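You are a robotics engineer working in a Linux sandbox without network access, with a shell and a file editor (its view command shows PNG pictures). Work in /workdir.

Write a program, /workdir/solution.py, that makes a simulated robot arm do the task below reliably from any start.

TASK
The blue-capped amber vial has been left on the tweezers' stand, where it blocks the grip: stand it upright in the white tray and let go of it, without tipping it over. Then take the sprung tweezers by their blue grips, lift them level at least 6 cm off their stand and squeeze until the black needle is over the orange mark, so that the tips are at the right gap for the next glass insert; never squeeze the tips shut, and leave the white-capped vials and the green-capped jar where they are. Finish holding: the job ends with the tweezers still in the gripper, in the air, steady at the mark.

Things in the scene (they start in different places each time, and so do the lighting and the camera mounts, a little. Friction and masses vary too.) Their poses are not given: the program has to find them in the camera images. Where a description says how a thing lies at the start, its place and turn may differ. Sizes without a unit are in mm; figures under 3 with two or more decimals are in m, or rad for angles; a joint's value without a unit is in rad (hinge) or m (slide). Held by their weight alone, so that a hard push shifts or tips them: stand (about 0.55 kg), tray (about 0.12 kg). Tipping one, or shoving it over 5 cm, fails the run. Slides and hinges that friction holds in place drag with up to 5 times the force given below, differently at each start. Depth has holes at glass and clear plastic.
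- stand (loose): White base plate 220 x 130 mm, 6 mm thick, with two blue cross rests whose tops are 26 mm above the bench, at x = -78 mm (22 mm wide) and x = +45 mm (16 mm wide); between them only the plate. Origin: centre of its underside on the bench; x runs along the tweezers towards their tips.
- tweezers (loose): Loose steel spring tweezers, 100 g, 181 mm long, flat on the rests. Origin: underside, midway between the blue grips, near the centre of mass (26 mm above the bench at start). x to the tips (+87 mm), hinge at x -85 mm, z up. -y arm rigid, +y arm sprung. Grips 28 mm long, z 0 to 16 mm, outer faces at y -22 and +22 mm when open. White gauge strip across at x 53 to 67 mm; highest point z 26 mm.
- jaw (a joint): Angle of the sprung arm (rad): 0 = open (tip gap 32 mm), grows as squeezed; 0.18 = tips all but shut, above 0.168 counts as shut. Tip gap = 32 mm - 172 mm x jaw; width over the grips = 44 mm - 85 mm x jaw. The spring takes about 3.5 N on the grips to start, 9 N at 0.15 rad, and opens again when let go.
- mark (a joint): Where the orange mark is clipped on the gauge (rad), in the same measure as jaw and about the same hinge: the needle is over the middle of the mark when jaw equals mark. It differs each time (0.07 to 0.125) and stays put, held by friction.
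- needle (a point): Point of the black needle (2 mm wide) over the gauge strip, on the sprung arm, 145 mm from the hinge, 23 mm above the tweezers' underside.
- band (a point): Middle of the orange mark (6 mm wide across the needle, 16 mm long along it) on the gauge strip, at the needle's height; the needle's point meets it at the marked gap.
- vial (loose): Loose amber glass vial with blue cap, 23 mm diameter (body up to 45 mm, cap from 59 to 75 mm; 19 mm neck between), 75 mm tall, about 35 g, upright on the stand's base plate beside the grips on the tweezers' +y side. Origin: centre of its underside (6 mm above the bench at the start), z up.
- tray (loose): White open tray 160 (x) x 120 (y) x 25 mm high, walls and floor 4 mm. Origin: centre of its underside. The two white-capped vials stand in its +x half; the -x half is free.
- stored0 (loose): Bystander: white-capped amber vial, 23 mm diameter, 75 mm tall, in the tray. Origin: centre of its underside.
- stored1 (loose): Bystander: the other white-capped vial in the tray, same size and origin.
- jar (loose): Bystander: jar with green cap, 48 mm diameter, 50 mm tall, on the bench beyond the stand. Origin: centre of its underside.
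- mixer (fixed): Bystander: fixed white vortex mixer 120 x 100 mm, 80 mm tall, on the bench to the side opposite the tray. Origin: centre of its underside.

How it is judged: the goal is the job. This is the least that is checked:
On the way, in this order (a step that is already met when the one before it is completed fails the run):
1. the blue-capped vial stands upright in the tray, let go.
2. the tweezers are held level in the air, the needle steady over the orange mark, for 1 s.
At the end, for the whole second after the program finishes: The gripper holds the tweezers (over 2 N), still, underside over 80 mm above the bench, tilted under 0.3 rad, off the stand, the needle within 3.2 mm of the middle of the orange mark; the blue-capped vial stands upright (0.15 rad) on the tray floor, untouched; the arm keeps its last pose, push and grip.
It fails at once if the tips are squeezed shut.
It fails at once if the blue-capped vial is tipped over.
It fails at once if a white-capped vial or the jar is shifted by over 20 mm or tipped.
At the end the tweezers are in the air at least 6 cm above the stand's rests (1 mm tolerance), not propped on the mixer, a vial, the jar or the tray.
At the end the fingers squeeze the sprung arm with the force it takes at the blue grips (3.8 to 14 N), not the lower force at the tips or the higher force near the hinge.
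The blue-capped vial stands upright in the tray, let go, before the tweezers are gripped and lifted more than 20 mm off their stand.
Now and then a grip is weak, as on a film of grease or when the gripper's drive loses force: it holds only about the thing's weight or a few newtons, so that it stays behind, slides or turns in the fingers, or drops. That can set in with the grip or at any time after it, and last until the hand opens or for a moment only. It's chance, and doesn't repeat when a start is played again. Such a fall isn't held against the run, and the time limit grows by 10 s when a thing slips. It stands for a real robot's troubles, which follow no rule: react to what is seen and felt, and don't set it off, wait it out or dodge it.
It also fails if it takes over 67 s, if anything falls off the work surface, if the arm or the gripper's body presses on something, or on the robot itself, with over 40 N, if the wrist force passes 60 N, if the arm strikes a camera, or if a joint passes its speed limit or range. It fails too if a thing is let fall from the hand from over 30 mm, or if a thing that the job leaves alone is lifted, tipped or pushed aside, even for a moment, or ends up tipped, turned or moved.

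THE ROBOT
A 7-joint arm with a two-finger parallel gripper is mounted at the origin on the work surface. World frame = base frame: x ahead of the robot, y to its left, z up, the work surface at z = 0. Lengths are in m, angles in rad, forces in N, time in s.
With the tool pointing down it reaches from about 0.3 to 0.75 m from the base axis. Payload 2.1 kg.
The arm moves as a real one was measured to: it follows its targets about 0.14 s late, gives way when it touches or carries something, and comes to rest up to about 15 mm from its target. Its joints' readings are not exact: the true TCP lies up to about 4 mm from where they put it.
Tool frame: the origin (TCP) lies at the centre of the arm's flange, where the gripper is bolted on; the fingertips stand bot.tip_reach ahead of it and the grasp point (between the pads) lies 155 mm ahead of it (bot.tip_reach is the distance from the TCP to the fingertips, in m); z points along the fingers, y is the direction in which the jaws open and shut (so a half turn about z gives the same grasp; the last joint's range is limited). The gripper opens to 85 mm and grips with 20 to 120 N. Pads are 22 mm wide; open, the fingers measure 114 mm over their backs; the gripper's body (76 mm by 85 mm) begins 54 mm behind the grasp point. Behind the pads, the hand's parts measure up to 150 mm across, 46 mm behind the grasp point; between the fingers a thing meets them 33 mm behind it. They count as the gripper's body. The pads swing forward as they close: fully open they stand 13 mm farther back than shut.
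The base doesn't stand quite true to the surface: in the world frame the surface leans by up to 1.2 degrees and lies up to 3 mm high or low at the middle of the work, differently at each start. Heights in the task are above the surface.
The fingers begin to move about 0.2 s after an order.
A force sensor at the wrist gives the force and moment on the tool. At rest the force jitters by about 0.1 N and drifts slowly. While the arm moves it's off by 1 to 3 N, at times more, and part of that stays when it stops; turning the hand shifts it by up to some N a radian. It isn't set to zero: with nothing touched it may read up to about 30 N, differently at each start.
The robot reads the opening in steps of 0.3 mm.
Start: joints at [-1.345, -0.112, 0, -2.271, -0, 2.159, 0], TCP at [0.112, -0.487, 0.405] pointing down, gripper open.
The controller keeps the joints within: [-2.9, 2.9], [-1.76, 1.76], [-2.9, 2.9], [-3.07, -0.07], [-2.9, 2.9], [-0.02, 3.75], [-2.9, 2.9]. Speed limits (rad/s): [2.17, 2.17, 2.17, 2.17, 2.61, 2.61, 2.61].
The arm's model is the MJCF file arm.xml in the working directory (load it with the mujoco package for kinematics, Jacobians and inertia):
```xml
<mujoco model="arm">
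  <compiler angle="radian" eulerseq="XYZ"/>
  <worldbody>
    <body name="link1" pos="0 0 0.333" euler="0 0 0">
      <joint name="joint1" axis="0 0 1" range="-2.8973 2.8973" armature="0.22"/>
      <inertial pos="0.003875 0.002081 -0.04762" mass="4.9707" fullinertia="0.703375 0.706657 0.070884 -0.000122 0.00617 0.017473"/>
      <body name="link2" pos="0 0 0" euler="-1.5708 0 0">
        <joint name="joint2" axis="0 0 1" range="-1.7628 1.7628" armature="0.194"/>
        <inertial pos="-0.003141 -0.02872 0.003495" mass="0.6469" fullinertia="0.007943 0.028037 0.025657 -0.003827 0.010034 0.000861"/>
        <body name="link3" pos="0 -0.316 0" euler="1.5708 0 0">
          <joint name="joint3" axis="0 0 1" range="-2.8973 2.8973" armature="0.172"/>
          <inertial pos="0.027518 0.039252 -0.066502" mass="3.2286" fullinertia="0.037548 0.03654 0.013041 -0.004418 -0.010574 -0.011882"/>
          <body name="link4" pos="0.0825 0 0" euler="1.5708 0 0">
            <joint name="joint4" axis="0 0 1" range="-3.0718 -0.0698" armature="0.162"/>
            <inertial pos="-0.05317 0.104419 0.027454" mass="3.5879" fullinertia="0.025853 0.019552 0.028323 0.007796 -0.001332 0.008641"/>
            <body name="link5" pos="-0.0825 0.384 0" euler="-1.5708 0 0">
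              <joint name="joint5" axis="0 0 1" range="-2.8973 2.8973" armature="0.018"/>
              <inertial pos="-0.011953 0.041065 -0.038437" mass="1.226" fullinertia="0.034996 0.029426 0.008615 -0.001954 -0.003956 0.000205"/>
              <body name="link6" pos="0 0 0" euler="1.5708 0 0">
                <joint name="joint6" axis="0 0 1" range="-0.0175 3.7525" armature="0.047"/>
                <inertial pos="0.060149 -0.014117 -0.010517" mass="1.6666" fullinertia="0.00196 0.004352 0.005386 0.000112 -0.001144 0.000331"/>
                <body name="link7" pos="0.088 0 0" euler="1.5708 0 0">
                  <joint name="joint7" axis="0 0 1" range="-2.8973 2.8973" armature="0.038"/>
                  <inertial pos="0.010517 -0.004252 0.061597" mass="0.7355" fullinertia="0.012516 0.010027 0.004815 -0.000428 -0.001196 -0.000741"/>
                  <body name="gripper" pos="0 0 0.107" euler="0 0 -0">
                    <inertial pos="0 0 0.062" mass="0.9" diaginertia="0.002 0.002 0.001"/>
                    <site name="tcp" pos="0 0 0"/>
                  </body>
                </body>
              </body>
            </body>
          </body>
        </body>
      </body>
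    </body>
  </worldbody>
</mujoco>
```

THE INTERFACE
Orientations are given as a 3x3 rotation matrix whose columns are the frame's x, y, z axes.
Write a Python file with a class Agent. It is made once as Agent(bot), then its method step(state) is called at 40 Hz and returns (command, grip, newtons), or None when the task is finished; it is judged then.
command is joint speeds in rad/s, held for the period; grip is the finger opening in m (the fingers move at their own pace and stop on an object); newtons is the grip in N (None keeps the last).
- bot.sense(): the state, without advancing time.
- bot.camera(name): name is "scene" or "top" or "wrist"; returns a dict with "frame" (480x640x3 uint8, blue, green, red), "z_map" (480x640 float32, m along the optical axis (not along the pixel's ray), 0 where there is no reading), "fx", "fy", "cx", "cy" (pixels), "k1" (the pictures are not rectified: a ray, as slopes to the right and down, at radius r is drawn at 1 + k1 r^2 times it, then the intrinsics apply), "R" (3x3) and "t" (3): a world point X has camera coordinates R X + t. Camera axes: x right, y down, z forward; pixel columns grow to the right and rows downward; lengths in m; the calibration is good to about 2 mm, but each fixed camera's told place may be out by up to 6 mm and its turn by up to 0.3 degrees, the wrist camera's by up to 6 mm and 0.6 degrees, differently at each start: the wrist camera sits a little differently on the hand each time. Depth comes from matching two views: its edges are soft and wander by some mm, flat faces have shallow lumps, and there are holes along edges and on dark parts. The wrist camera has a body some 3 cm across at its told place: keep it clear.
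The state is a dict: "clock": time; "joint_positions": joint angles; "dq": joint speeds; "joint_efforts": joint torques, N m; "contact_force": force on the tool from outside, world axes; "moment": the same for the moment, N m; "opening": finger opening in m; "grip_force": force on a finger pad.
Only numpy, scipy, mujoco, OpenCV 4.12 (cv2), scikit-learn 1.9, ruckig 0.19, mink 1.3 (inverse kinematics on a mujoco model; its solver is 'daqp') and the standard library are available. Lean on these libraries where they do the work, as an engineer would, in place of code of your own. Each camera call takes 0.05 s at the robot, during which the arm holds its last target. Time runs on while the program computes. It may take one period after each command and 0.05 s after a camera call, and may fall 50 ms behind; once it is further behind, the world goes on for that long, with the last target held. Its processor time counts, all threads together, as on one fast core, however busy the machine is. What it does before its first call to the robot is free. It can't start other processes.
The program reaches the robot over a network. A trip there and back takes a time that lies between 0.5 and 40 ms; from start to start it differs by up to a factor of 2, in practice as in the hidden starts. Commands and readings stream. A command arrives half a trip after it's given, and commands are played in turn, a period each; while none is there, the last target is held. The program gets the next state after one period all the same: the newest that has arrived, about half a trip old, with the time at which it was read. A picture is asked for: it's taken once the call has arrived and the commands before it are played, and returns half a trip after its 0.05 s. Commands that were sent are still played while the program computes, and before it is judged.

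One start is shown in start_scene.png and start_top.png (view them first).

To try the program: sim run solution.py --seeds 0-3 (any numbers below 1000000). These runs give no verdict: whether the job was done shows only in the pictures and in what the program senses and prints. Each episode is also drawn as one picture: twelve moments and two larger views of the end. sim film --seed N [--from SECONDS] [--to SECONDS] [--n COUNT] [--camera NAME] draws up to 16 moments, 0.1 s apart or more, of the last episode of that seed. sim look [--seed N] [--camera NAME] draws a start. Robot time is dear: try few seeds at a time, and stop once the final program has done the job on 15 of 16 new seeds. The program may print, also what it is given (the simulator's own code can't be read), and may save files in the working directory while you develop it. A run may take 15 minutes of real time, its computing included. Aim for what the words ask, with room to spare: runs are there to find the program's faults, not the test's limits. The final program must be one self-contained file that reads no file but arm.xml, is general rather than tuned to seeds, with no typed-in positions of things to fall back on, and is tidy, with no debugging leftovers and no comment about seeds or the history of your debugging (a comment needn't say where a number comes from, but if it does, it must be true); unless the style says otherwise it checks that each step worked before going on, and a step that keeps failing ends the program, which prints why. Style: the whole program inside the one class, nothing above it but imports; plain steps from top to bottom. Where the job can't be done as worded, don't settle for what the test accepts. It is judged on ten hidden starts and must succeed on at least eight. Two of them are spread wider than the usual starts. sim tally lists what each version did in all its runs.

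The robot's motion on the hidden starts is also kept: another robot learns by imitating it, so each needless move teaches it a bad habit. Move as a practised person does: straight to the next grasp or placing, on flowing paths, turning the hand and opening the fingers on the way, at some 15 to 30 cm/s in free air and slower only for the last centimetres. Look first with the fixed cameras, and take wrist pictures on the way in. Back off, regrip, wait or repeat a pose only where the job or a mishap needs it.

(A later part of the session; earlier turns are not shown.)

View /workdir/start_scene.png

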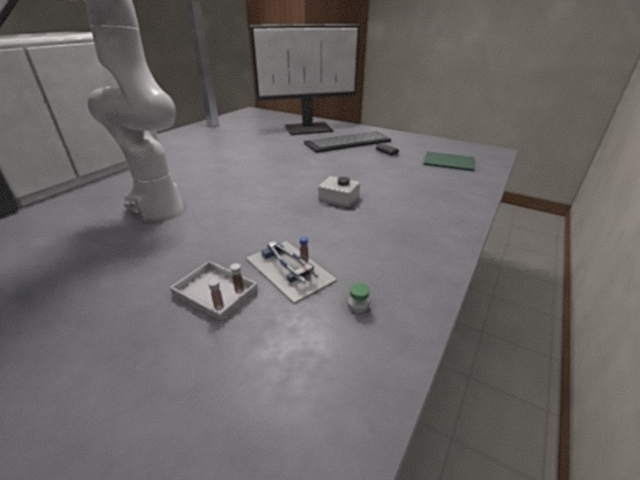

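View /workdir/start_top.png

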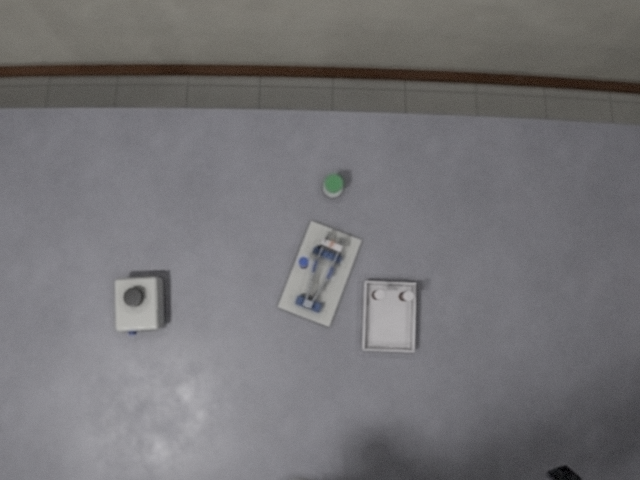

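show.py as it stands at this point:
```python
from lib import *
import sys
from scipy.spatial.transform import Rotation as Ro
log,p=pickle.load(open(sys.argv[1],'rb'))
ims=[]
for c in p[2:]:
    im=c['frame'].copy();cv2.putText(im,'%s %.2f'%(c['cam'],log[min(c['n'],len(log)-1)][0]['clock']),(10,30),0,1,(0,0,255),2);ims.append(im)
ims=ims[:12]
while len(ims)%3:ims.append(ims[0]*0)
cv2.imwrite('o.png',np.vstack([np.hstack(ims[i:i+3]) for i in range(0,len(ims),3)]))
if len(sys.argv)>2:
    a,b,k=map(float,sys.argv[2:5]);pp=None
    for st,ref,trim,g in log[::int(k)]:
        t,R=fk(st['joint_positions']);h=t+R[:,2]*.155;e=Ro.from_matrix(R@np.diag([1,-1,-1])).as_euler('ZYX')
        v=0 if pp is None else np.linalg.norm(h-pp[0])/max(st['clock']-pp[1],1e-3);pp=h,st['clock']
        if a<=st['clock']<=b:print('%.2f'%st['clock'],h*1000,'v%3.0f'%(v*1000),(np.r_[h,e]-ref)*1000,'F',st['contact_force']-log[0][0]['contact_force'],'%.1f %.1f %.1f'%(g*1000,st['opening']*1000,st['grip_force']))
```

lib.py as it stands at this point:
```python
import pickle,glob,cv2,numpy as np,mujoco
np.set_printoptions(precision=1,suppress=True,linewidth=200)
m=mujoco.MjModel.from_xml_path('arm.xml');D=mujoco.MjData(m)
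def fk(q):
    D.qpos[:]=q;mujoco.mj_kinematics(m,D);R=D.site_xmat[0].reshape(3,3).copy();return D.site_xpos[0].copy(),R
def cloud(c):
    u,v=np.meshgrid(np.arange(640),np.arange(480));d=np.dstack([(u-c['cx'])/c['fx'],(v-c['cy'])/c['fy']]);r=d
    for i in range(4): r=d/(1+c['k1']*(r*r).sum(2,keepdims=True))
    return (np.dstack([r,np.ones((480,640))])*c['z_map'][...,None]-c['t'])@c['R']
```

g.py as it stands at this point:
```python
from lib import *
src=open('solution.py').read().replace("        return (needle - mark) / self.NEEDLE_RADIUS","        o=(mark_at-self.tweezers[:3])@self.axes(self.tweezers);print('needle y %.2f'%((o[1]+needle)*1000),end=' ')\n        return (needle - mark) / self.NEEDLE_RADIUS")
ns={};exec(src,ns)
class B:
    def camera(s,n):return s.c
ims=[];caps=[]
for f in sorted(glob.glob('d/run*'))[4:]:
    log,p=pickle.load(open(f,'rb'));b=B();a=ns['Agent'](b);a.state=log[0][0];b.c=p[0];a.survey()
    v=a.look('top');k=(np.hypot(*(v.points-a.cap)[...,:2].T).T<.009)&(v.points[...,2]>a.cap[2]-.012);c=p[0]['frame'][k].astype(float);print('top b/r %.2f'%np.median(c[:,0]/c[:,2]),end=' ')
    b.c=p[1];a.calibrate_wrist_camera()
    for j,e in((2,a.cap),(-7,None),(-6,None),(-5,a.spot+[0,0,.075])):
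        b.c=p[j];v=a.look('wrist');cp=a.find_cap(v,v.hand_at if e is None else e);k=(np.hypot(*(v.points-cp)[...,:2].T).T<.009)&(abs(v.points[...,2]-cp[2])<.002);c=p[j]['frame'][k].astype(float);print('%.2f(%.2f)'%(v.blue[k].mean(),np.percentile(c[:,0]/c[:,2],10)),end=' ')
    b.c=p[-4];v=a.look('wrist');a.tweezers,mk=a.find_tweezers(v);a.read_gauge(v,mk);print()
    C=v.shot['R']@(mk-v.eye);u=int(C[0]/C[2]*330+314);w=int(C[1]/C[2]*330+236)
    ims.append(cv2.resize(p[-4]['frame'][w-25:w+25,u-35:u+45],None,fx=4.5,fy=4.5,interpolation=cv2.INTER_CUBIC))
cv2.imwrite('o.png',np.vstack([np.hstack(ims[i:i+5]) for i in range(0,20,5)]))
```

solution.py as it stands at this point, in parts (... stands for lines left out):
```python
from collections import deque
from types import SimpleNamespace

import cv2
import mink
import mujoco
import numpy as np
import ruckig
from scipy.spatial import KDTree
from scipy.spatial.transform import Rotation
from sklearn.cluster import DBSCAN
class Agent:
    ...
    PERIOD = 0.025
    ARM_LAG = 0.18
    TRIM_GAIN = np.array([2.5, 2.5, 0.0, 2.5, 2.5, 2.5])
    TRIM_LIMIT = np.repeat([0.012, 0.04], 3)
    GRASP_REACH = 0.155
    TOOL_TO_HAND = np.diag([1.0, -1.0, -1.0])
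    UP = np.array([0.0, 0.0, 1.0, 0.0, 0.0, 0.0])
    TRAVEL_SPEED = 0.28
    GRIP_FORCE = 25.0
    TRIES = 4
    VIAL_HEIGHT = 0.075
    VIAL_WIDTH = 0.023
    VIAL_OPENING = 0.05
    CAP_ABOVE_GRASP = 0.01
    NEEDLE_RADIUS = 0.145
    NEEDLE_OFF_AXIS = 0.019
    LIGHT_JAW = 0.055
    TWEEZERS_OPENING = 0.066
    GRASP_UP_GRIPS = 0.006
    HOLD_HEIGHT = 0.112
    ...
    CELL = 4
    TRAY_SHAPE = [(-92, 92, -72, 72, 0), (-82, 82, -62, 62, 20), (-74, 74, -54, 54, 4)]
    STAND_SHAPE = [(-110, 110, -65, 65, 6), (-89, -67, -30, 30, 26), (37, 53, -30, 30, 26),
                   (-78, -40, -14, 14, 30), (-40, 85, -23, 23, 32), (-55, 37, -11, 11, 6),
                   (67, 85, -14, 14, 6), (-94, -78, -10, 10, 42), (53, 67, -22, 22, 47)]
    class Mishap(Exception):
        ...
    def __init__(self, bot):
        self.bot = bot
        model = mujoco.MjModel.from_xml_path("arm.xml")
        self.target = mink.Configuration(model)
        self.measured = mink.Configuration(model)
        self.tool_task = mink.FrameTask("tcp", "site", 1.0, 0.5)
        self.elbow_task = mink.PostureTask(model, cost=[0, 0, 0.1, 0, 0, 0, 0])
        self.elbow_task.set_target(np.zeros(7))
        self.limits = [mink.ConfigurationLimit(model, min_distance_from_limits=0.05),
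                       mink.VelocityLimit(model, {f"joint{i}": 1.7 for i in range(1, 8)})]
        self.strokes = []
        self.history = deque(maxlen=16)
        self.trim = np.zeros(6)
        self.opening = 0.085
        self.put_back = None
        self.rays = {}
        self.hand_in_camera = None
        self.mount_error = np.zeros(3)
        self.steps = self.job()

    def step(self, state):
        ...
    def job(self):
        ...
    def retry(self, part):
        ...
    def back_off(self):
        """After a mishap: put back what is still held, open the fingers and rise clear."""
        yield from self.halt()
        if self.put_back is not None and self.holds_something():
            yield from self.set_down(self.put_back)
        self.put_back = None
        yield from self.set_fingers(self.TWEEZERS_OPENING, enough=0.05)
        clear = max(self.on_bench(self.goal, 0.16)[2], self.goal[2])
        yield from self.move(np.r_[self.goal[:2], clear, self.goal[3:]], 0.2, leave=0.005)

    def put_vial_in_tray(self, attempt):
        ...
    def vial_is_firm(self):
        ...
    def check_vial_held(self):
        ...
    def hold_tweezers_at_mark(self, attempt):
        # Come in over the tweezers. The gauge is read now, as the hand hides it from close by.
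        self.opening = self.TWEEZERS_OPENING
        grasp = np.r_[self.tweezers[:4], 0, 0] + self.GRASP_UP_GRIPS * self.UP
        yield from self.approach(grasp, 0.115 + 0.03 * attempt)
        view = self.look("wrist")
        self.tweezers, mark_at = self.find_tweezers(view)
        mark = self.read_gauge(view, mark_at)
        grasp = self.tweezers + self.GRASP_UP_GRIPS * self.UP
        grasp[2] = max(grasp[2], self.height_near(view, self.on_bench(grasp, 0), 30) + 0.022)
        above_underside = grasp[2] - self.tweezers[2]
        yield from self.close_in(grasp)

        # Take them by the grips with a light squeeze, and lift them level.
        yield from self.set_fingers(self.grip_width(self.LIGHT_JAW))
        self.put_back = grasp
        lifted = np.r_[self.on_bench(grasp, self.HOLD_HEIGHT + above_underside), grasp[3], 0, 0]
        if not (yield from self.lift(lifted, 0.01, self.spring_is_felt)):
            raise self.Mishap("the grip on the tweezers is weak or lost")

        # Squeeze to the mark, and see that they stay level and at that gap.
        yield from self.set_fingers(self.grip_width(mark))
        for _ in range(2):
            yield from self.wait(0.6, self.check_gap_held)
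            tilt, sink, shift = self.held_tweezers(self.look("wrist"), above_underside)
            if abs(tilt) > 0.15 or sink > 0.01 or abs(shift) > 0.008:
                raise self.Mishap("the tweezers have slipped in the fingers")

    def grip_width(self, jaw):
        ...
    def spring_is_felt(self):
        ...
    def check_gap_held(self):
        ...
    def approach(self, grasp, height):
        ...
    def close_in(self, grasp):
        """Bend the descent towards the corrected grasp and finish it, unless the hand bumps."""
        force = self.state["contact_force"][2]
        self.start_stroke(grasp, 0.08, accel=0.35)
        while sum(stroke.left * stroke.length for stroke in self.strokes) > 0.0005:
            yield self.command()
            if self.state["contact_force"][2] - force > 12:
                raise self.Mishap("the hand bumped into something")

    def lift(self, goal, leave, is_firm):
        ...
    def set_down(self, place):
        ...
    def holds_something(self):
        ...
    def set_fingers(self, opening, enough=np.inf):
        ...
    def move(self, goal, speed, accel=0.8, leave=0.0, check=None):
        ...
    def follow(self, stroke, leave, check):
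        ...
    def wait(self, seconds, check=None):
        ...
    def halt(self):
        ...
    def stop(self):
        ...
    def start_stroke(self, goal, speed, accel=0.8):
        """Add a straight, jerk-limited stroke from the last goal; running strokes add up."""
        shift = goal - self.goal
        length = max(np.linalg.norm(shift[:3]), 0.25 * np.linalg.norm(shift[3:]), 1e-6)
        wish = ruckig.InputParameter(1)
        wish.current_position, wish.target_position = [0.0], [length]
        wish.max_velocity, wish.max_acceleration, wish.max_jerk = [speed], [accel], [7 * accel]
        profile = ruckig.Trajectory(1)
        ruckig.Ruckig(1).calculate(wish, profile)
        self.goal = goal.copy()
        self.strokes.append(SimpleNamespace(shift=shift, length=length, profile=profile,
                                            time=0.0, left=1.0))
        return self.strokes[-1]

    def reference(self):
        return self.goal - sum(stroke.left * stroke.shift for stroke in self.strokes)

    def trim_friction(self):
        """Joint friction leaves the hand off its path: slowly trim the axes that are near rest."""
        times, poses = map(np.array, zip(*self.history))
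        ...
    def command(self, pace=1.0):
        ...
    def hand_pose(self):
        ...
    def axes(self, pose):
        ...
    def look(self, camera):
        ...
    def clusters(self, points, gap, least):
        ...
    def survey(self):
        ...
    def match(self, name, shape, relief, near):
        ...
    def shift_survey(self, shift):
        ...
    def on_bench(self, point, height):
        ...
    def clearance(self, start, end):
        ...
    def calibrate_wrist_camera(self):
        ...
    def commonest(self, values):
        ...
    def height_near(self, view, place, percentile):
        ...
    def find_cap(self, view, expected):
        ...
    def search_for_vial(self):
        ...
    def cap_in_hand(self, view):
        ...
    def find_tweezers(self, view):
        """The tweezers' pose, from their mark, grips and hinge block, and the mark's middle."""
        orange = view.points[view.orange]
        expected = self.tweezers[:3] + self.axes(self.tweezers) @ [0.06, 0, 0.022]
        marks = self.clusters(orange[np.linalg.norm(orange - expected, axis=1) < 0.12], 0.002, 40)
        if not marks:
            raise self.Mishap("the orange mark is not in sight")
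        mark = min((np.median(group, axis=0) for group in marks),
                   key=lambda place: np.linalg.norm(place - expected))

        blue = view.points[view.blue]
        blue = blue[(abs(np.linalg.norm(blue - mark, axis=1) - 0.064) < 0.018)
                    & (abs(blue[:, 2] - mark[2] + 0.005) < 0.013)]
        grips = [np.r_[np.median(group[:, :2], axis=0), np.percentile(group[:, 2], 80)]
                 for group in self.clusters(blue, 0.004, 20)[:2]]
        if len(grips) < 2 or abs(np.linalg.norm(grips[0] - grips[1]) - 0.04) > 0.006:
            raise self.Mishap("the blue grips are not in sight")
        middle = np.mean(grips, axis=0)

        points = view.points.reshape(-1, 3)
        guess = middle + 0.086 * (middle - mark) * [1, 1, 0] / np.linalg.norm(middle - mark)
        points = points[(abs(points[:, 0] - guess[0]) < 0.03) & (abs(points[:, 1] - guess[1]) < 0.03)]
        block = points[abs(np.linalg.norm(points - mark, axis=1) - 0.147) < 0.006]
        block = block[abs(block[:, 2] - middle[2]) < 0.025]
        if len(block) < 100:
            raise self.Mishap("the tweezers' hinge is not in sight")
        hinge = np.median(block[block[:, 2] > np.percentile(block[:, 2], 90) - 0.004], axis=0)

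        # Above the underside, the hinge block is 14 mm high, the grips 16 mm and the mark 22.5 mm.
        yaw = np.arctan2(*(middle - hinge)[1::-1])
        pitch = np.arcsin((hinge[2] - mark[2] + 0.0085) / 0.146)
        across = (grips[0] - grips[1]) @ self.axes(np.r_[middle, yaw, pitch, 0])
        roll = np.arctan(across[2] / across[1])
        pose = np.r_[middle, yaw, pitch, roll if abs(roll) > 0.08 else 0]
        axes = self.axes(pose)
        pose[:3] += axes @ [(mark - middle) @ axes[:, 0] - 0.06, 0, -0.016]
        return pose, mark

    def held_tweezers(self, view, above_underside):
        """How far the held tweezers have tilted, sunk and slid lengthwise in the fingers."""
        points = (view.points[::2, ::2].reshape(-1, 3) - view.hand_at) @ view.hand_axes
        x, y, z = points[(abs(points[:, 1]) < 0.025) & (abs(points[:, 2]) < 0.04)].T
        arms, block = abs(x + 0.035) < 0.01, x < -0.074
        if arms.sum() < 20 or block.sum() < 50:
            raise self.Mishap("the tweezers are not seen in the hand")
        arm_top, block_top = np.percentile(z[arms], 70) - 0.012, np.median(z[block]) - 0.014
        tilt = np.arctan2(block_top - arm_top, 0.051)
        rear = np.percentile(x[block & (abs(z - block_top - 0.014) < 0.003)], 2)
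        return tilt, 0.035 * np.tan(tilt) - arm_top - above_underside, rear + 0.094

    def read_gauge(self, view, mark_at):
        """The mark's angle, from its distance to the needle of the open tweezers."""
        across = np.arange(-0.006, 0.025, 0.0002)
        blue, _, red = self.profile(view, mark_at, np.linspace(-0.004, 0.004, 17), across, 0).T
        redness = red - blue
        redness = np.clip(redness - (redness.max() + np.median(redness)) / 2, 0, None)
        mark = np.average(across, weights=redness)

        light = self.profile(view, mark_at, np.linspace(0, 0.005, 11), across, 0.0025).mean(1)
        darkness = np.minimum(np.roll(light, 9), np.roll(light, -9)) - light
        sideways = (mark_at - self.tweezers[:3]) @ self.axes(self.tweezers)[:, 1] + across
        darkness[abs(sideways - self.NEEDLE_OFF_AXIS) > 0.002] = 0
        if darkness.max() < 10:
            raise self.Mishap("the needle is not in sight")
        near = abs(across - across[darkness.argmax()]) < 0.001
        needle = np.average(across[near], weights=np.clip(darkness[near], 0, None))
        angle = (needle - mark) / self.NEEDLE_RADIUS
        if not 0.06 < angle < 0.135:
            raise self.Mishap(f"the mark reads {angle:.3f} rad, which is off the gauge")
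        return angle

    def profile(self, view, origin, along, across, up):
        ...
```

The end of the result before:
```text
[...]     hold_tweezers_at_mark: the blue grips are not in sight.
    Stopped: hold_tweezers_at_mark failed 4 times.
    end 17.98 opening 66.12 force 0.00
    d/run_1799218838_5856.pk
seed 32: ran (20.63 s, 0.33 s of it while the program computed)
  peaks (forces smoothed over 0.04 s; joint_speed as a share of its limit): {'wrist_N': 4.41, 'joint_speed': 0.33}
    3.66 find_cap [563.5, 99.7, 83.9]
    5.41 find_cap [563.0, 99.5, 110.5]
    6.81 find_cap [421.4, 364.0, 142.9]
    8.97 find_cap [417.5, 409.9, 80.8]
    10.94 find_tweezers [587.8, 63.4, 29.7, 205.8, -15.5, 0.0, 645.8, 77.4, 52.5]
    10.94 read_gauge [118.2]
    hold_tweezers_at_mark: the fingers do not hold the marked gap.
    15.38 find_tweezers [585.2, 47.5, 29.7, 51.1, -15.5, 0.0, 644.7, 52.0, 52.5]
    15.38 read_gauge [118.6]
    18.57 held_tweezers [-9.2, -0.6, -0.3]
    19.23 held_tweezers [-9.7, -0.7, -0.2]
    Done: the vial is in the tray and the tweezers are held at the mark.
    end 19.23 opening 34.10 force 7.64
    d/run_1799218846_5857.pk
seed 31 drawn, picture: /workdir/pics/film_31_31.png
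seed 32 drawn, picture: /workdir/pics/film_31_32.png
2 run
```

```bash
cd /workdir; python show.py d/run_1799218838_5856.pk 12.5 18 4
```

View /workdir/o.png

```text
12.53 [607.6 -21.  106.8] v168 [ -0.    0.7 -14.5   2.3 -11.    5.6] F [-0.5  0.  -0.9] 37.8 39.3 5.4
12.62 [607.1 -20.8 115.8] v 90 [ -0.6   0.9  -5.4   2.5 -11.7   5.8] F [-0.7  0.5  0. ] 37.8 37.9 6.0
12.72 [606.6 -20.7 117.5] v 17 [ -1.    0.9  -3.8   2.6 -10.4   6. ] F [-0.2  0.1 -1.7] 37.8 37.9 6.0
12.82 [605.6 -20.7 117.1] v 11 [-2.1  1.  -4.2  2.6 -6.6  6.5] F [-1.1 -0.2 -1.2] 37.8 37.9 6.0
12.93 [605.  -20.7 116.9] v  7 [-2.7  1.  -4.4  2.6 -4.2  6.7] F [-0.7 -0.2 -1. ] 37.8 37.9 6.0
13.03 [604.7 -20.7 116.8] v  3 [-3.   1.  -4.5  2.6 -3.   6.9] F [-0.7 -0.2 -0.9] 37.8 37.9 6.0
13.12 [604.6 -20.7 116.7] v  1 [-3.1  1.  -4.5  2.6 -2.6  6.9] F [-0.7 -0.1 -0.8] 37.8 37.9 6.0
13.22 [604.5 -20.6 116.7] v  0 [-3.1  1.1 -4.3  2.7 -2.3  6.9] F [-0.8 -0.2  0.1] 37.8 46.3 0.0
13.32 [604.5 -20.6 116.7] v  0 [-3.1  1.1 -1.4  2.7 -1.2  7. ] F [-0.4 -0.1  0. ] 37.8 47.0 0.0
13.43 [604.5 -20.6 116.7] v  0 [-3.2  1.1  6.2  2.7  2.   7. ] F [-0.8  0.   0.1] 37.8 47.0 0.0
13.53 [604.1 -20.6 115.1] v 17 [-3.6  1.1  2.   2.7  7.5  7.2] F [-0.6 -0.1  0.6] 66.0 38.3 0.0
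13.62 [604.  -20.6 111.2] v 39 [-3.7  1.1 -1.9  2.7  9.2  7.2] F [-0.4 -0.  -0.5] 66.0 37.9 0.0
13.72 [603.7 -20.6 110. ] v 12 [-4.   1.1 -3.1  2.7 10.5  7.4] F [-0.6  0.1 -0.5] 66.0 37.9 0.0
13.82 [604.3 -20.6 110.3] v  7 [-3.4  1.1 -2.7  2.7  8.7  7.2] F [-0.4  0.1 -0. ] 66.0 50.8 0.0
13.93 [605.1 -20.7 110.8] v 10 [-2.5  1.  -4.1  3.1  6.3  6.4] F [-0.7 -0.2 -0.2] 66.0 65.1 0.0
14.03 [606.  -20.9 111.5] v 12 [ -1.6   0.7 -11.6   3.6   4.3   5.2] F [-1.1  0.3 -0.6] 66.0 66.1 0.0
14.12 [608.5 -21.2 113.7] v 33 [  0.8   0.5 -23.5   3.4  -0.7   3.4] F [-0.8  0.1 -0.7] 66.0 66.1 0.0
14.22 [611.8 -21.5 119.1] v 64 [  4.2   0.2 -32.4   3.   -4.4   2.1] F [-1.1 -0.2 -1.6] 66.0 66.1 0.0
14.32 [613.9 -21.6 129.7] v107 [  6.2   0.1 -31.1   2.5  -4.2   1.7] F [-0.4 -0.5  0.2] 66.0 66.1 0.0
14.43 [614.6 -21.6 142.9] v132 [  7.    0.1 -21.4   1.8  -6.    1.7] F [-0.5 -0.2 -0. ] 66.0 66.1 0.0
14.53 [613.8 -21.6 153.6] v107 [  6.1   0.1 -13.5   1.2 -10.2   1.4] F [-1.1  0.1  1. ] 66.0 66.1 0.0
14.62 [612.2 -21.6 159.8] v 65 [  4.5   0.1  -7.    0.7 -11.2   1. ] F [-0.2  0.9  0.7] 66.0 66.1 0.0
14.78 [610.5 -21.7 161.6] v 17 [ 2.8 -0.   2.6  0.2 -7.5  0.6] F [-0.6 -0.  -0.5] 66.0 66.1 0.0
14.88 [609.3 -21.8 160.5] v 17 [ 1.6 -0.1  7.9 -0.1 -4.6  0.4] F [ 0.2 -0.9  0.5] 66.0 66.1 0.0
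14.97 [606.5 -21.8 157.2] v 43 [-1.2 -0.1  5.1 -0.3  2.4  0.7] F [-1.2  0.3 -0.1] 66.0 66.1 0.0
15.07 [604.6 -21.8 153.9] v 38 [-3.  -0.1  1.8 -0.3  7.8  0.8] F [-0.5  0.1 -0. ] 66.0 66.1 0.0
15.18 [604.5 -21.8 152.3] v 17 [-3.2 -0.1  0.1 -0.3  8.9  0.7] F [-0.6 -0.1 -0.1] 66.0 66.1 0.0
15.28 [604.9 -21.8 151.9] v  6 [-2.8 -0.1 -0.4 -0.3  7.4  0.5] F [-0.6 -0.2  0. ] 66.0 66.1 0.0
15.38 [605.5 -21.8 152.1] v  6 [-2.2 -0.2 -3.  -0.3  5.3  0.3] F [-0.7 -0.1  0. ] 66.0 66.1 0.0
15.47 [605.8 -21.9 152.2] v  3 [-1.9 -0.2 -8.2 -0.3  4.1  0.2] F [-0.7 -0.1  0.1] 66.0 66.1 0.0
15.57 [606.  -21.9 152.3] v  2 [ -1.7  -0.2 -12.6  -0.3   3.7   0.2] F [-0.7  0.  -0.2] 66.0 66.1 0.0
15.68 [607.3 -21.9 153.7] v 19 [ -0.4  -0.2 -19.6  -0.3   0.7  -0.2] F [-0.9 -0.3 -0.7] 66.0 66.1 0.0
15.78 [609.4 -22.  157.6] v 45 [  1.7  -0.3 -29.3  -0.3  -4.5  -0.6] F [-0.4 -0.2 -0.5] 66.0 66.1 0.0
15.88 [610.3 -22.  166.2] v 86 [  2.7  -0.3 -33.7  -0.3  -4.6  -0.6] F [-0.1 -0.8 -1.1] 66.0 66.1 0.0
15.97 [610.8 -22.  179.2] v131 [  3.1  -0.3 -25.3  -0.3  -4.4  -0.5] F [-0.7 -0.5  0.4] 66.0 66.1 0.0
16.07 [610.8 -21.9 191.8] v126 [ 3.1 -0.3 -7.5 -0.2 -7.2 -0.6] F [0.4 0.4 1.4] 66.0 66.1 0.0
16.23 [610.3 -21.8 197.4] v 38 [  2.7  -0.2   8.3  -0.1 -10.1  -0.8] F [-0.1  0.   0.1] 66.0 66.1 0.0
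16.32 [608.1 -21.8 194.4] v 38 [ 0.4 -0.1 11.8 -0.1 -4.  -0.2] F [-1.1  0.3 -0.1] 66.0 66.1 0.0
16.43 [605.7 -21.7 188.8] v 61 [-2.   0.   6.7 -0.1  3.1  0.5] F [-1.2  0.1 -0.2] 66.0 66.1 0.0
16.52 [604.7 -21.7 183.8] v 51 [-3.   0.   1.7 -0.1  7.2  0.8] F [-0.4 -0.1 -0.5] 66.0 66.1 0.0
16.62 [604.9 -21.7 181.3] v 25 [-2.8  0.  -0.8 -0.2  8.   0.9] F [-0.3 -0.2 -0.3] 66.0 66.1 0.0
16.73 [605.4 -21.7 180.9] v  7 [-2.3 -0.  -1.4 -0.1  6.6  0.7] F [-0.3 -0.5 -0.1] 66.0 66.1 0.0
16.82 [606.  -21.7 181. ] v  6 [-1.7 -0.  -4.2 -0.2  4.5  0.5] F [-0.6 -0.3  0.3] 66.0 66.1 0.0
16.93 [606.2 -21.7 181.1] v  2 [ -1.5  -0.  -14.4  -0.1   3.6   0.5] F [-1.3 -0.3 -0.2] 66.0 66.1 0.0
17.02 [607.4 -21.7 182.6] v 20 [ -0.2  -0.  -28.6  -0.1   0.6   0.2] F [-1.3 -0.1 -1.8] 66.0 66.1 0.0
17.12 [609.5 -21.7 189.7] v 74 [  1.8  -0.  -36.9   0.   -2.4  -0.1] F [-0.1 -0.6 -2.1] 66.0 66.1 0.0
17.23 [610.8 -21.7 203.3] v136 [  3.1  -0.  -31.    0.1  -3.1  -0. ] F [-1.2  0.3 -1.1] 66.0 66.1 0.0
17.32 [611.3 -21.7 218.3] v150 [  3.7   0.  -13.    0.2  -6.6  -0.3] F [-0.1 -0.   0.9] 66.0 66.1 0.0
17.43 [610.9 -21.6 227. ] v 87 [  3.2   0.    5.3   0.2 -11.2  -0.7] F [-0.5 -0.   1.6] 66.0 66.1 0.0
17.58 [609.1 -21.6 225.5] v 15 [ 1.4  0.1 11.9  0.2 -7.2 -0.2] F [-0.8 -0.2  0.3] 66.0 66.1 0.0
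17.68 [606.3 -21.5 220.2] v 60 [-1.4  0.2  8.1  0.2  0.8  0.5] F [-1.4 -0.4  0.5] 66.0 66.1 0.0
17.78 [604.9 -21.4 214.6] v 57 [-2.8  0.2  2.5  0.2  5.8  1. ] F [-0.6  0.2 -0. ] 66.0 66.1 0.0
17.88 [604.9 -21.4 211.6] v 31 [-2.8  0.2 -0.5  0.2  7.7  1.2] F [-0.6 -0.2 -0.8] 66.0 66.1 0.0
17.98 [605.4 -21.5 210.8] v  9 [-2.3  0.2 -1.3  0.2  6.7  1.1] F [-0.8  0.  -0.3] 66.0 66.1 0.0
```

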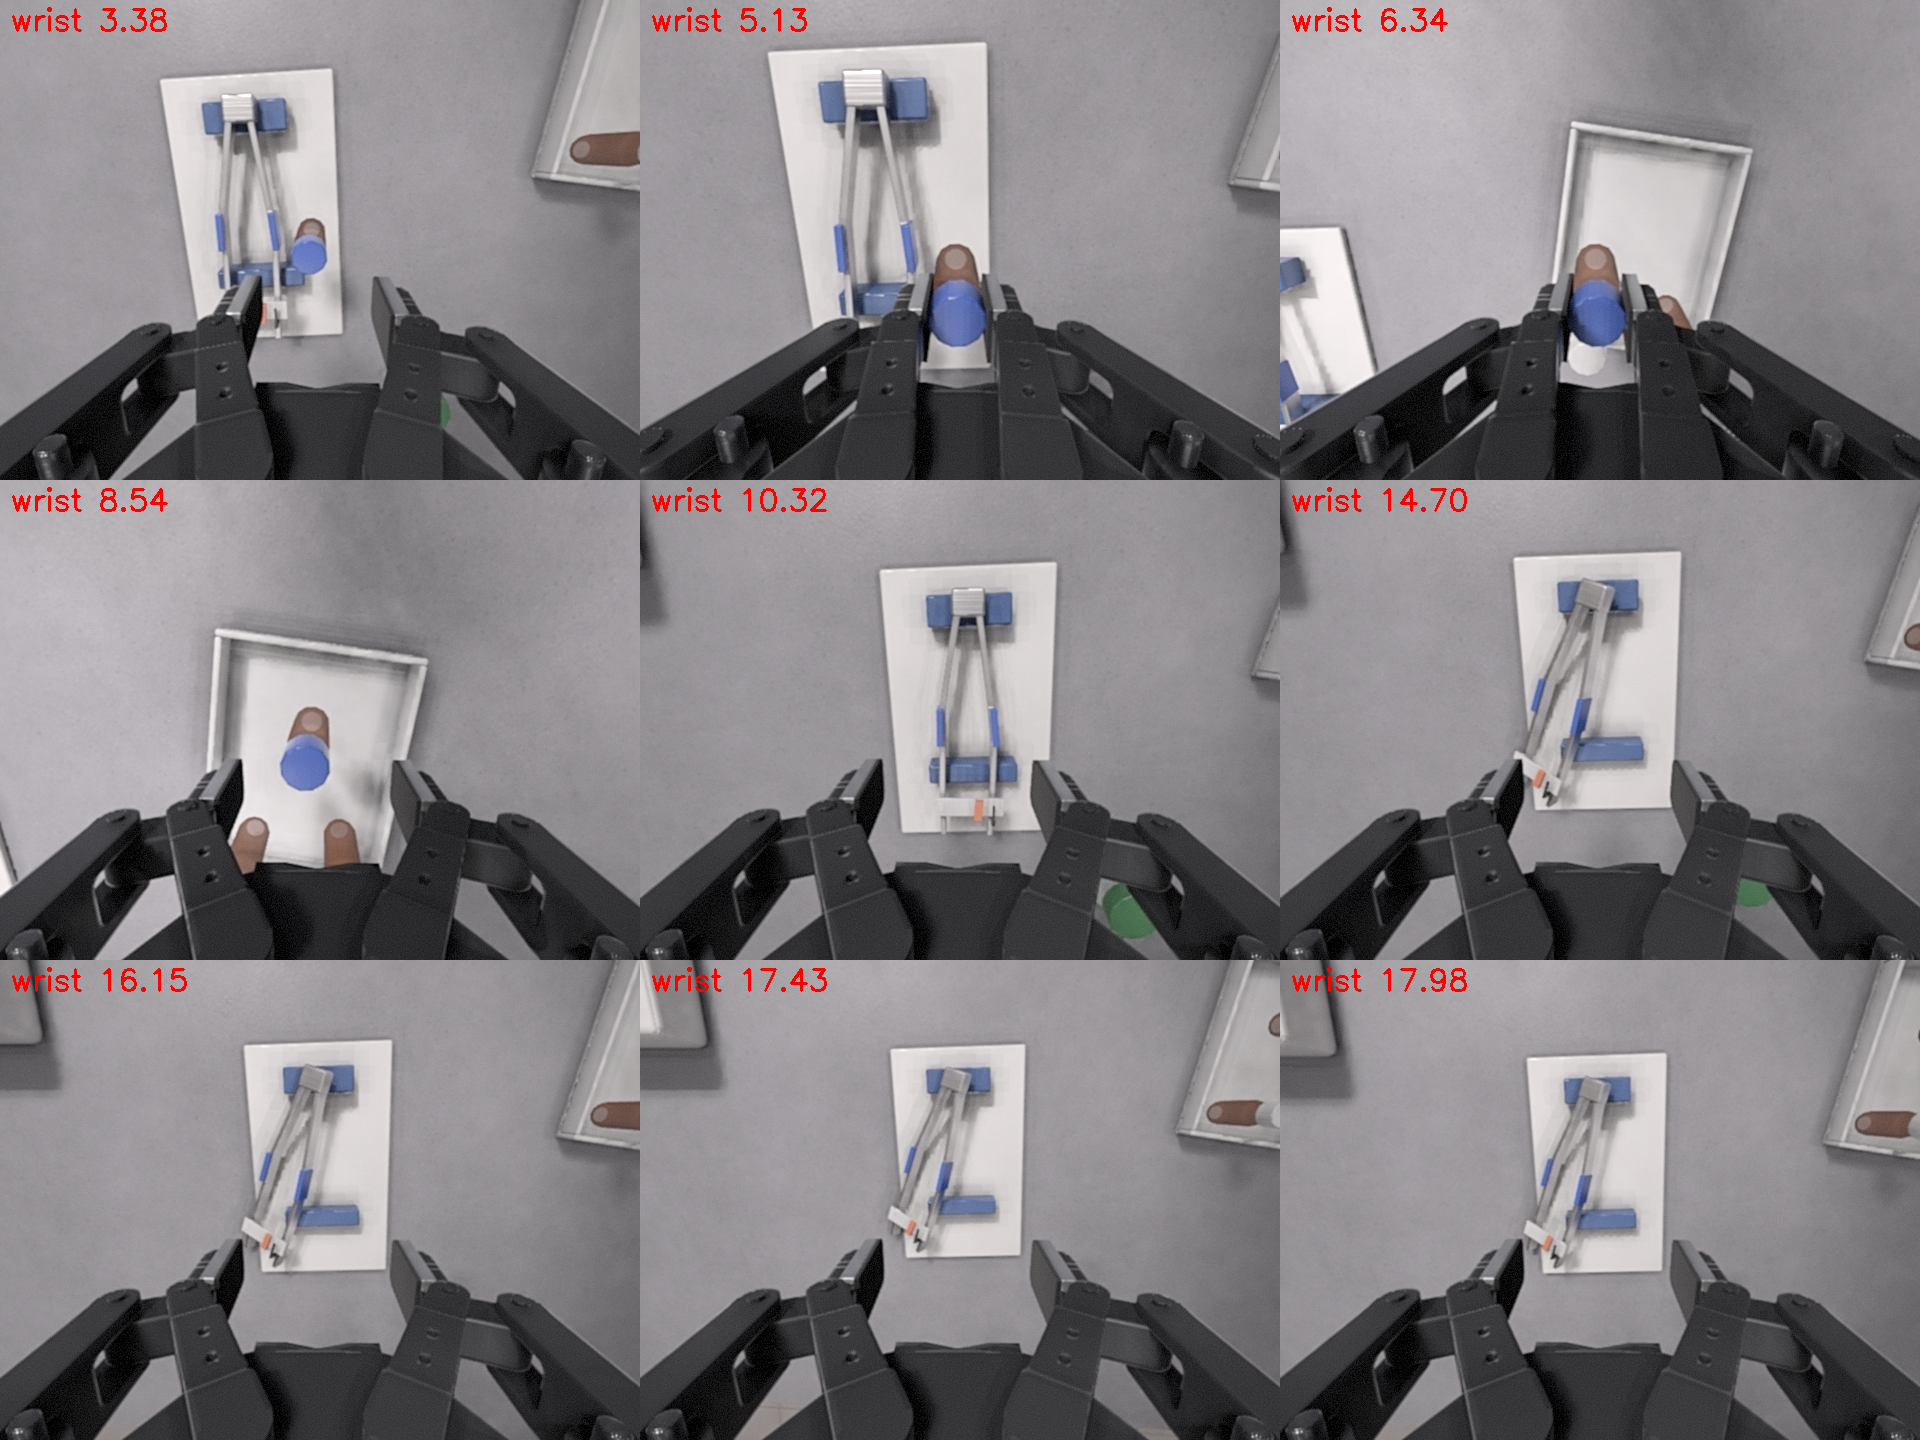

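```bash
cd /workdir; cat > ed.py <<'E'
s=open('solution.py').read()
def rep(a,b):
    global s
    assert s.count(a)==1,a
    s=s.replace(a,b)
def between(a,b,new):
    global s
    i=s.index(a);j=s.index(b,i);s=s[:i]+new+s[j:]
def save():open('solution.py','w').write(s)
E
python - <<'E'
from ed import *
between("        blue = view.points[view.blue]\n        blue = blue[","    def held_tweezers",'''        # The grips are the two blue patches at the right distances from the mark and each other.
        blue = view.points[view.blue]
        blue = blue[abs(np.linalg.norm(blue - mark, axis=1) - 0.064) < 0.018]
        patches = self.clusters(blue[::1 + len(blue) // 1000], 0.003, 25)

        def misfit(pair):
            a, b = (np.median(patch, axis=0) for patch in pair)
            return np.abs(np.linalg.norm([a - b, a - mark, b - mark], axis=1) - [0.039, 0.064, 0.064]).max()

        grips = min(combinations(patches, 2), key=misfit, default=None)
        if grips is None or misfit(grips) > 0.009:
            raise self.Mishap("the blue grips are not in sight")

        # Above the underside, the hinge block is 14 mm high, the grips 16 mm and the mark 22.5 mm.
        points = view.points[::2, ::2].reshape(-1, 3)
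        points = points[abs(np.linalg.norm(points - mark, axis=1) - 0.147) < 0.006]
        up = self.UP[:3]
        for _ in range(3):
            one, other = (self.top_face(grip, up) for grip in grips)
            middle = (one + other) / 2
            block = points[np.linalg.norm(points - middle - 1.43 * (middle - mark + 0.0065 * up), axis=1) < 0.03]
            if len(block) < 25:
                raise self.Mishap("the tweezers' hinge is not in sight")
            hinge = self.top_face(block, up)
            yaw = np.arctan2(*(middle - hinge)[1::-1])
            pitch = np.arcsin(((hinge - mark)[2] + 0.0085 * up[2]) / 0.146)
            across = (one - other) @ self.axes(np.r_[middle, yaw, pitch, 0])
            roll = np.arctan(across[2] / across[1])
            pose = np.r_[middle, yaw, pitch, roll if abs(roll) > 0.08 else 0]
            along, _, up = self.axes(pose).T
        pose[:3] += ((mark - middle) @ along - 0.06) * along - 0.016 * up
        return pose, mark

    def top_face(self, points, up):
        level = points @ up
        return np.median(points[level > np.percentile(level, 90) - 0.004], axis=0)

''')
rep("from types import","from itertools import combinations\nfrom types import")
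between("        arms, block = abs(x","    def read_gauge",'''        arms, block = abs(x + 0.035) < 0.01, x < -0.074
        if arms.sum() < 20 or block.sum() < 50:
            raise self.Mishap("the tweezers are not seen in the hand")
        between = np.mean(np.percentile(y[arms], [5, 95]))
        left, right = (np.percentile(z[arms & side], 70) - 0.012 for side in (y >= between, y <= between))
        underside, block_top = (left + right) / 2, np.median(z[block])
        pitch, roll = (block_top - 0.014 - underside) / 0.051, (left - right) / 0.022
        rear = np.percentile(x[block & (abs(z - block_top) < 0.003)], 2)
        return np.hypot(pitch, roll), 0.035 * pitch - underside - above_underside, rear + 0.094

''')
between("        mark = self.read_gauge(view","        lifted =",'''        if self.mark is None:
            self.mark = self.read_gauge(view, mark_at)
            self.on_rests = self.tweezers

        # Fallen tweezers may lie low and tilted: keep the fingertips off what they lie on.
        up = np.r_[self.axes(self.tweezers)[:, 2], 0, 0, 0]
        floor = self.height_near(view, self.on_bench(self.tweezers, 0), 70)
        lowest = floor + 0.02 + 0.025 * np.linalg.norm(up[:2])
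        above_underside = max(self.GRASP_UP_GRIPS, (lowest - self.tweezers[2]) / up[2])
        grasp = self.tweezers + above_underside * up
        yield from self.close_in(grasp)

        # Take them by the grips with a light squeeze, and lift them level.
        yield from self.set_fingers(self.grip_width(self.LIGHT_JAW))
        self.put_back = self.on_rests + above_underside * self.UP
''')
rep("self.grip_width(mark)","self.grip_width(self.mark)")
rep("        self.put_back = None\n        self.rays","        self.put_back = None\n        self.mark = None\n        self.rays")
rep("if abs(tilt) > 0.15","if tilt > 0.18")
rep('''        force = self.state["contact_force"][2]
        self.start_stroke(grasp, 0.08''','''        force = self.state["contact_force"][2]
        if self.stroke_length(grasp - self.goal) > 0.03:
            yield from self.halt()
            yield from self.move(grasp + np.r_[0.05 * self.axes(grasp)[:, 2], 0, 0, 0], 0.15, leave=0.003)
        self.start_stroke(grasp, 0.08''')
rep("max(np.linalg.norm(shift[:3]), 0.25 * np.linalg.norm(shift[3:]), 1e-6)","self.stroke_length(shift)")
rep("    def reference(self):",'''    def stroke_length(self, shift):
        """A turn of one radian takes as long as 25 cm of travel."""
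        return max(np.linalg.norm(shift[:3]), 0.25 * np.linalg.norm(shift[3:]), 1e-6)

    def reference(self):''')
# put back only from above the place; tweezers that never left are just let go
rep("        if self.put_back is not None and self.holds_something():","        if self.put_back is not None and self.holds_something() and self.goal[2] > self.put_back[2]:")
save()
E
cat > g3.py <<'E'
from lib import *
src=open('solution.py').read().replace("        angle = (needle - mark)","        o=(mark_at-self.tweezers[:3])@self.axes(self.tweezers);print('needle y %.2f'%((o[1]+needle)*1000),end=' ')\n        angle = (needle - mark)").replace("        if grips is None or","        print('mis %.1f'%(misfit(grips)*1000),end=' ')\n        if grips is None or")
ns={};exec(src,ns)
import time
class B:
    def camera(s,n):return s.c
def start(f):
    log,p=pickle.load(open(f,'rb'));b=B();a=ns['Agent'](b);a.state=log[0][0];b.c=p[0];a.survey();b.c=p[1];a.calibrate_wrist_camera();b.c=p[2];a.shift_survey(a.find_cap(a.look('wrist'),a.cap)-a.cap);return a,b,p
for f in sorted(glob.glob('d/run*'))[4:24]:
    a,b,p=start(f);b.c=p[-4];t=time.process_time();v=a.look('wrist');a.tweezers,mk=a.find_tweezers(v);r=a.read_gauge(v,mk);fl=a.height_near(v,a.on_bench(a.tweezers,0),70);t=time.process_time()-t
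    b.c=p[-2];print(a.tweezers*1000,'%.4f t%.3f floor %.1f'%(r,t,(a.tweezers[2]-fl)*1000),np.array(a.held_tweezers(a.look('wrist'),.006))*1000)
a,b,p=start('d/run_1799218838_5856.pk');ims=[]
for c in p[-4:-1]:
    b.c=c;v=a.look('wrist');a.tweezers,mk=a.find_tweezers(v);print(a.tweezers*1000,a.height_near(v,a.on_bench(a.tweezers,0),70))
    im=cv2.resize(c['frame'],None,fx=3,fy=3)
    for q in[(-94,9,14),(-94,-9,14),(-78,9,14),(-78,-9,14),(14,22,16),(-14,22,16),(14,-22,16),(-14,-22,16),(14,22,0),(-14,22,0),(87,17,6),(87,-17,6)]:
        C=c['R']@(a.tweezers[:3]+a.axes(a.tweezers)@np.array(q)/1000-v.eye);cv2.circle(im,(int(3*(C[0]/C[2]*c['fx']+c['cx'])+1),int(3*(C[1]/C[2]*c['fx']+c['cy'])+1)),3,(0,0,255),-1)
    ims.append(im[250:1050,600:1150])
cv2.imwrite('o.png',np.hstack(ims))
E
python g3.py
```

View /workdir/o.png

```text
mis 2.5 needle y 18.94 [485.7 134.5  30.  -46.9 -22.4   0. ] 0.0796 t0.130 floor 19.2 [11.   0.9 -0.1]
mis 1.8 needle y 19.20 [581.8 137.8  28.   44.6  -1.9   0. ] 0.0887 t0.060 floor 19.5 [ 4.3  0.5 -0.3]
mis 0.4 needle y 19.14 [ 501.7   74.6   31.3 -307.7    5.7    0. ] 0.1188 t0.078 floor 19.3 [14.6  1.2 -1.7]
mis 1.7 needle y 18.84 [ 505.6  -53.    26.4 -271.1   -1.     0. ] 0.0921 t0.067 floor 19.1 [29.4  1.5 -0.2]
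mis 0.4 needle y 18.53 [594.   51.2  27.2 105.4  14.9   0. ] 0.1128 t0.061 floor 19.5 [14.6  1.2  1.6]
mis 1.3 needle y 18.15 [ 496.8  102.9   23.  -160.7  -16.8    0. ] 0.1188 t0.073 floor 19.1 [ 8.8  1.1 -0.6]
mis 1.2 needle y 18.62 [ 506.6  -60.1   29.7 -257.1    9.7    0. ] 0.1008 t0.088 floor 19.4 [20.9 -0.6 -2. ]
mis 1.8 needle y 19.14 [ 621.8  -43.7   29.8 -437.5  -24.7    0. ] 0.0821 t0.060 floor 19.5 [13.6 -1.6 -1. ]
mis 2.1 needle y 19.21 [ 511.7  -62.2   28.5 -118.4   10.1    0. ] 0.1007 t0.084 floor 19.5 [6.  1.5 0.9]
mis 1.4 needle y 18.52 [640.  101.9  30.5 158.6  -5.9   0. ] 0.1135 t0.067 floor 19.3 [12.5 -0.9 -0.6]
mis 0.9 needle y 19.32 [638.2  43.4  28.4 221.1 -12.8   0. ] 0.1123 t0.081 floor 19.3 [32.2 -0.9  0.3]
mis 4.2 needle y 19.60 [ 543.6    7.5   25.1 -199.   -19.     0. ] 0.0893 t0.093 floor 19.5 [12.9 -0.  -1.9]
mis 2.3 needle y 17.96 [ 592.1  -21.8   29.3 -407.1   -6.1    0. ] 0.0812 t0.084 floor 19.1 [21.3 -1.   0.2]
mis 0.8 needle y 18.25 [ 510.5   70.4   27.7 -161.2  -23.4    0. ] 0.1174 t0.093 floor 19.4 [ 8.6  1.5 -0.8]
mis 2.1 needle y 18.57 [528.7 -73.5  28.3 206.6 -22.6   0. ] 0.1062 t0.070 floor 19.4 [31.   0.9  0.7]
mis 0.8 needle y 19.64 [ 610.9  129.6   29.3 -385.8   -7.1    0. ] 0.1144 t0.063 floor 19.2 [19.7 -1.3  0.1]
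mis 1.4 needle y 19.03 [ 610.4   33.8   29.7 -500.1    6.5    0. ] 0.0951 t0.073 floor 19.4 [14.6  0.2  0.5]
mis 1.1 needle y 18.34 [ 561.8 -139.8   27.8  351.2    6.8    0. ] 0.1041 t0.082 floor 19.3 [19.9  1.2 -0.2]
mis 1.5 needle y 18.89 [ 552.5   75.9   29.6 -350.1  -23.2    0. ] 0.1168 t0.095 floor 19.4 [16.  -0.5 -0.1]
mis 0.7 needle y 18.35 [ 596.9   -9.1   28.7 -262.4  -10.9    0. ] 0.1178 t0.073 floor 19.4 [17.5 -0.9 -0.5]
mis 2.6 [ 610.3  -43.3   25.9 -269.4   68.4  522.8] 0.010143899
mis 2.9 [ 610.8  -42.5   25.7 -260.8   68.3  517.8] 0.010165798
mis 3.2 [ 610.7  -42.5   25.8 -260.6   64.8  518.7] 0.010165086
```

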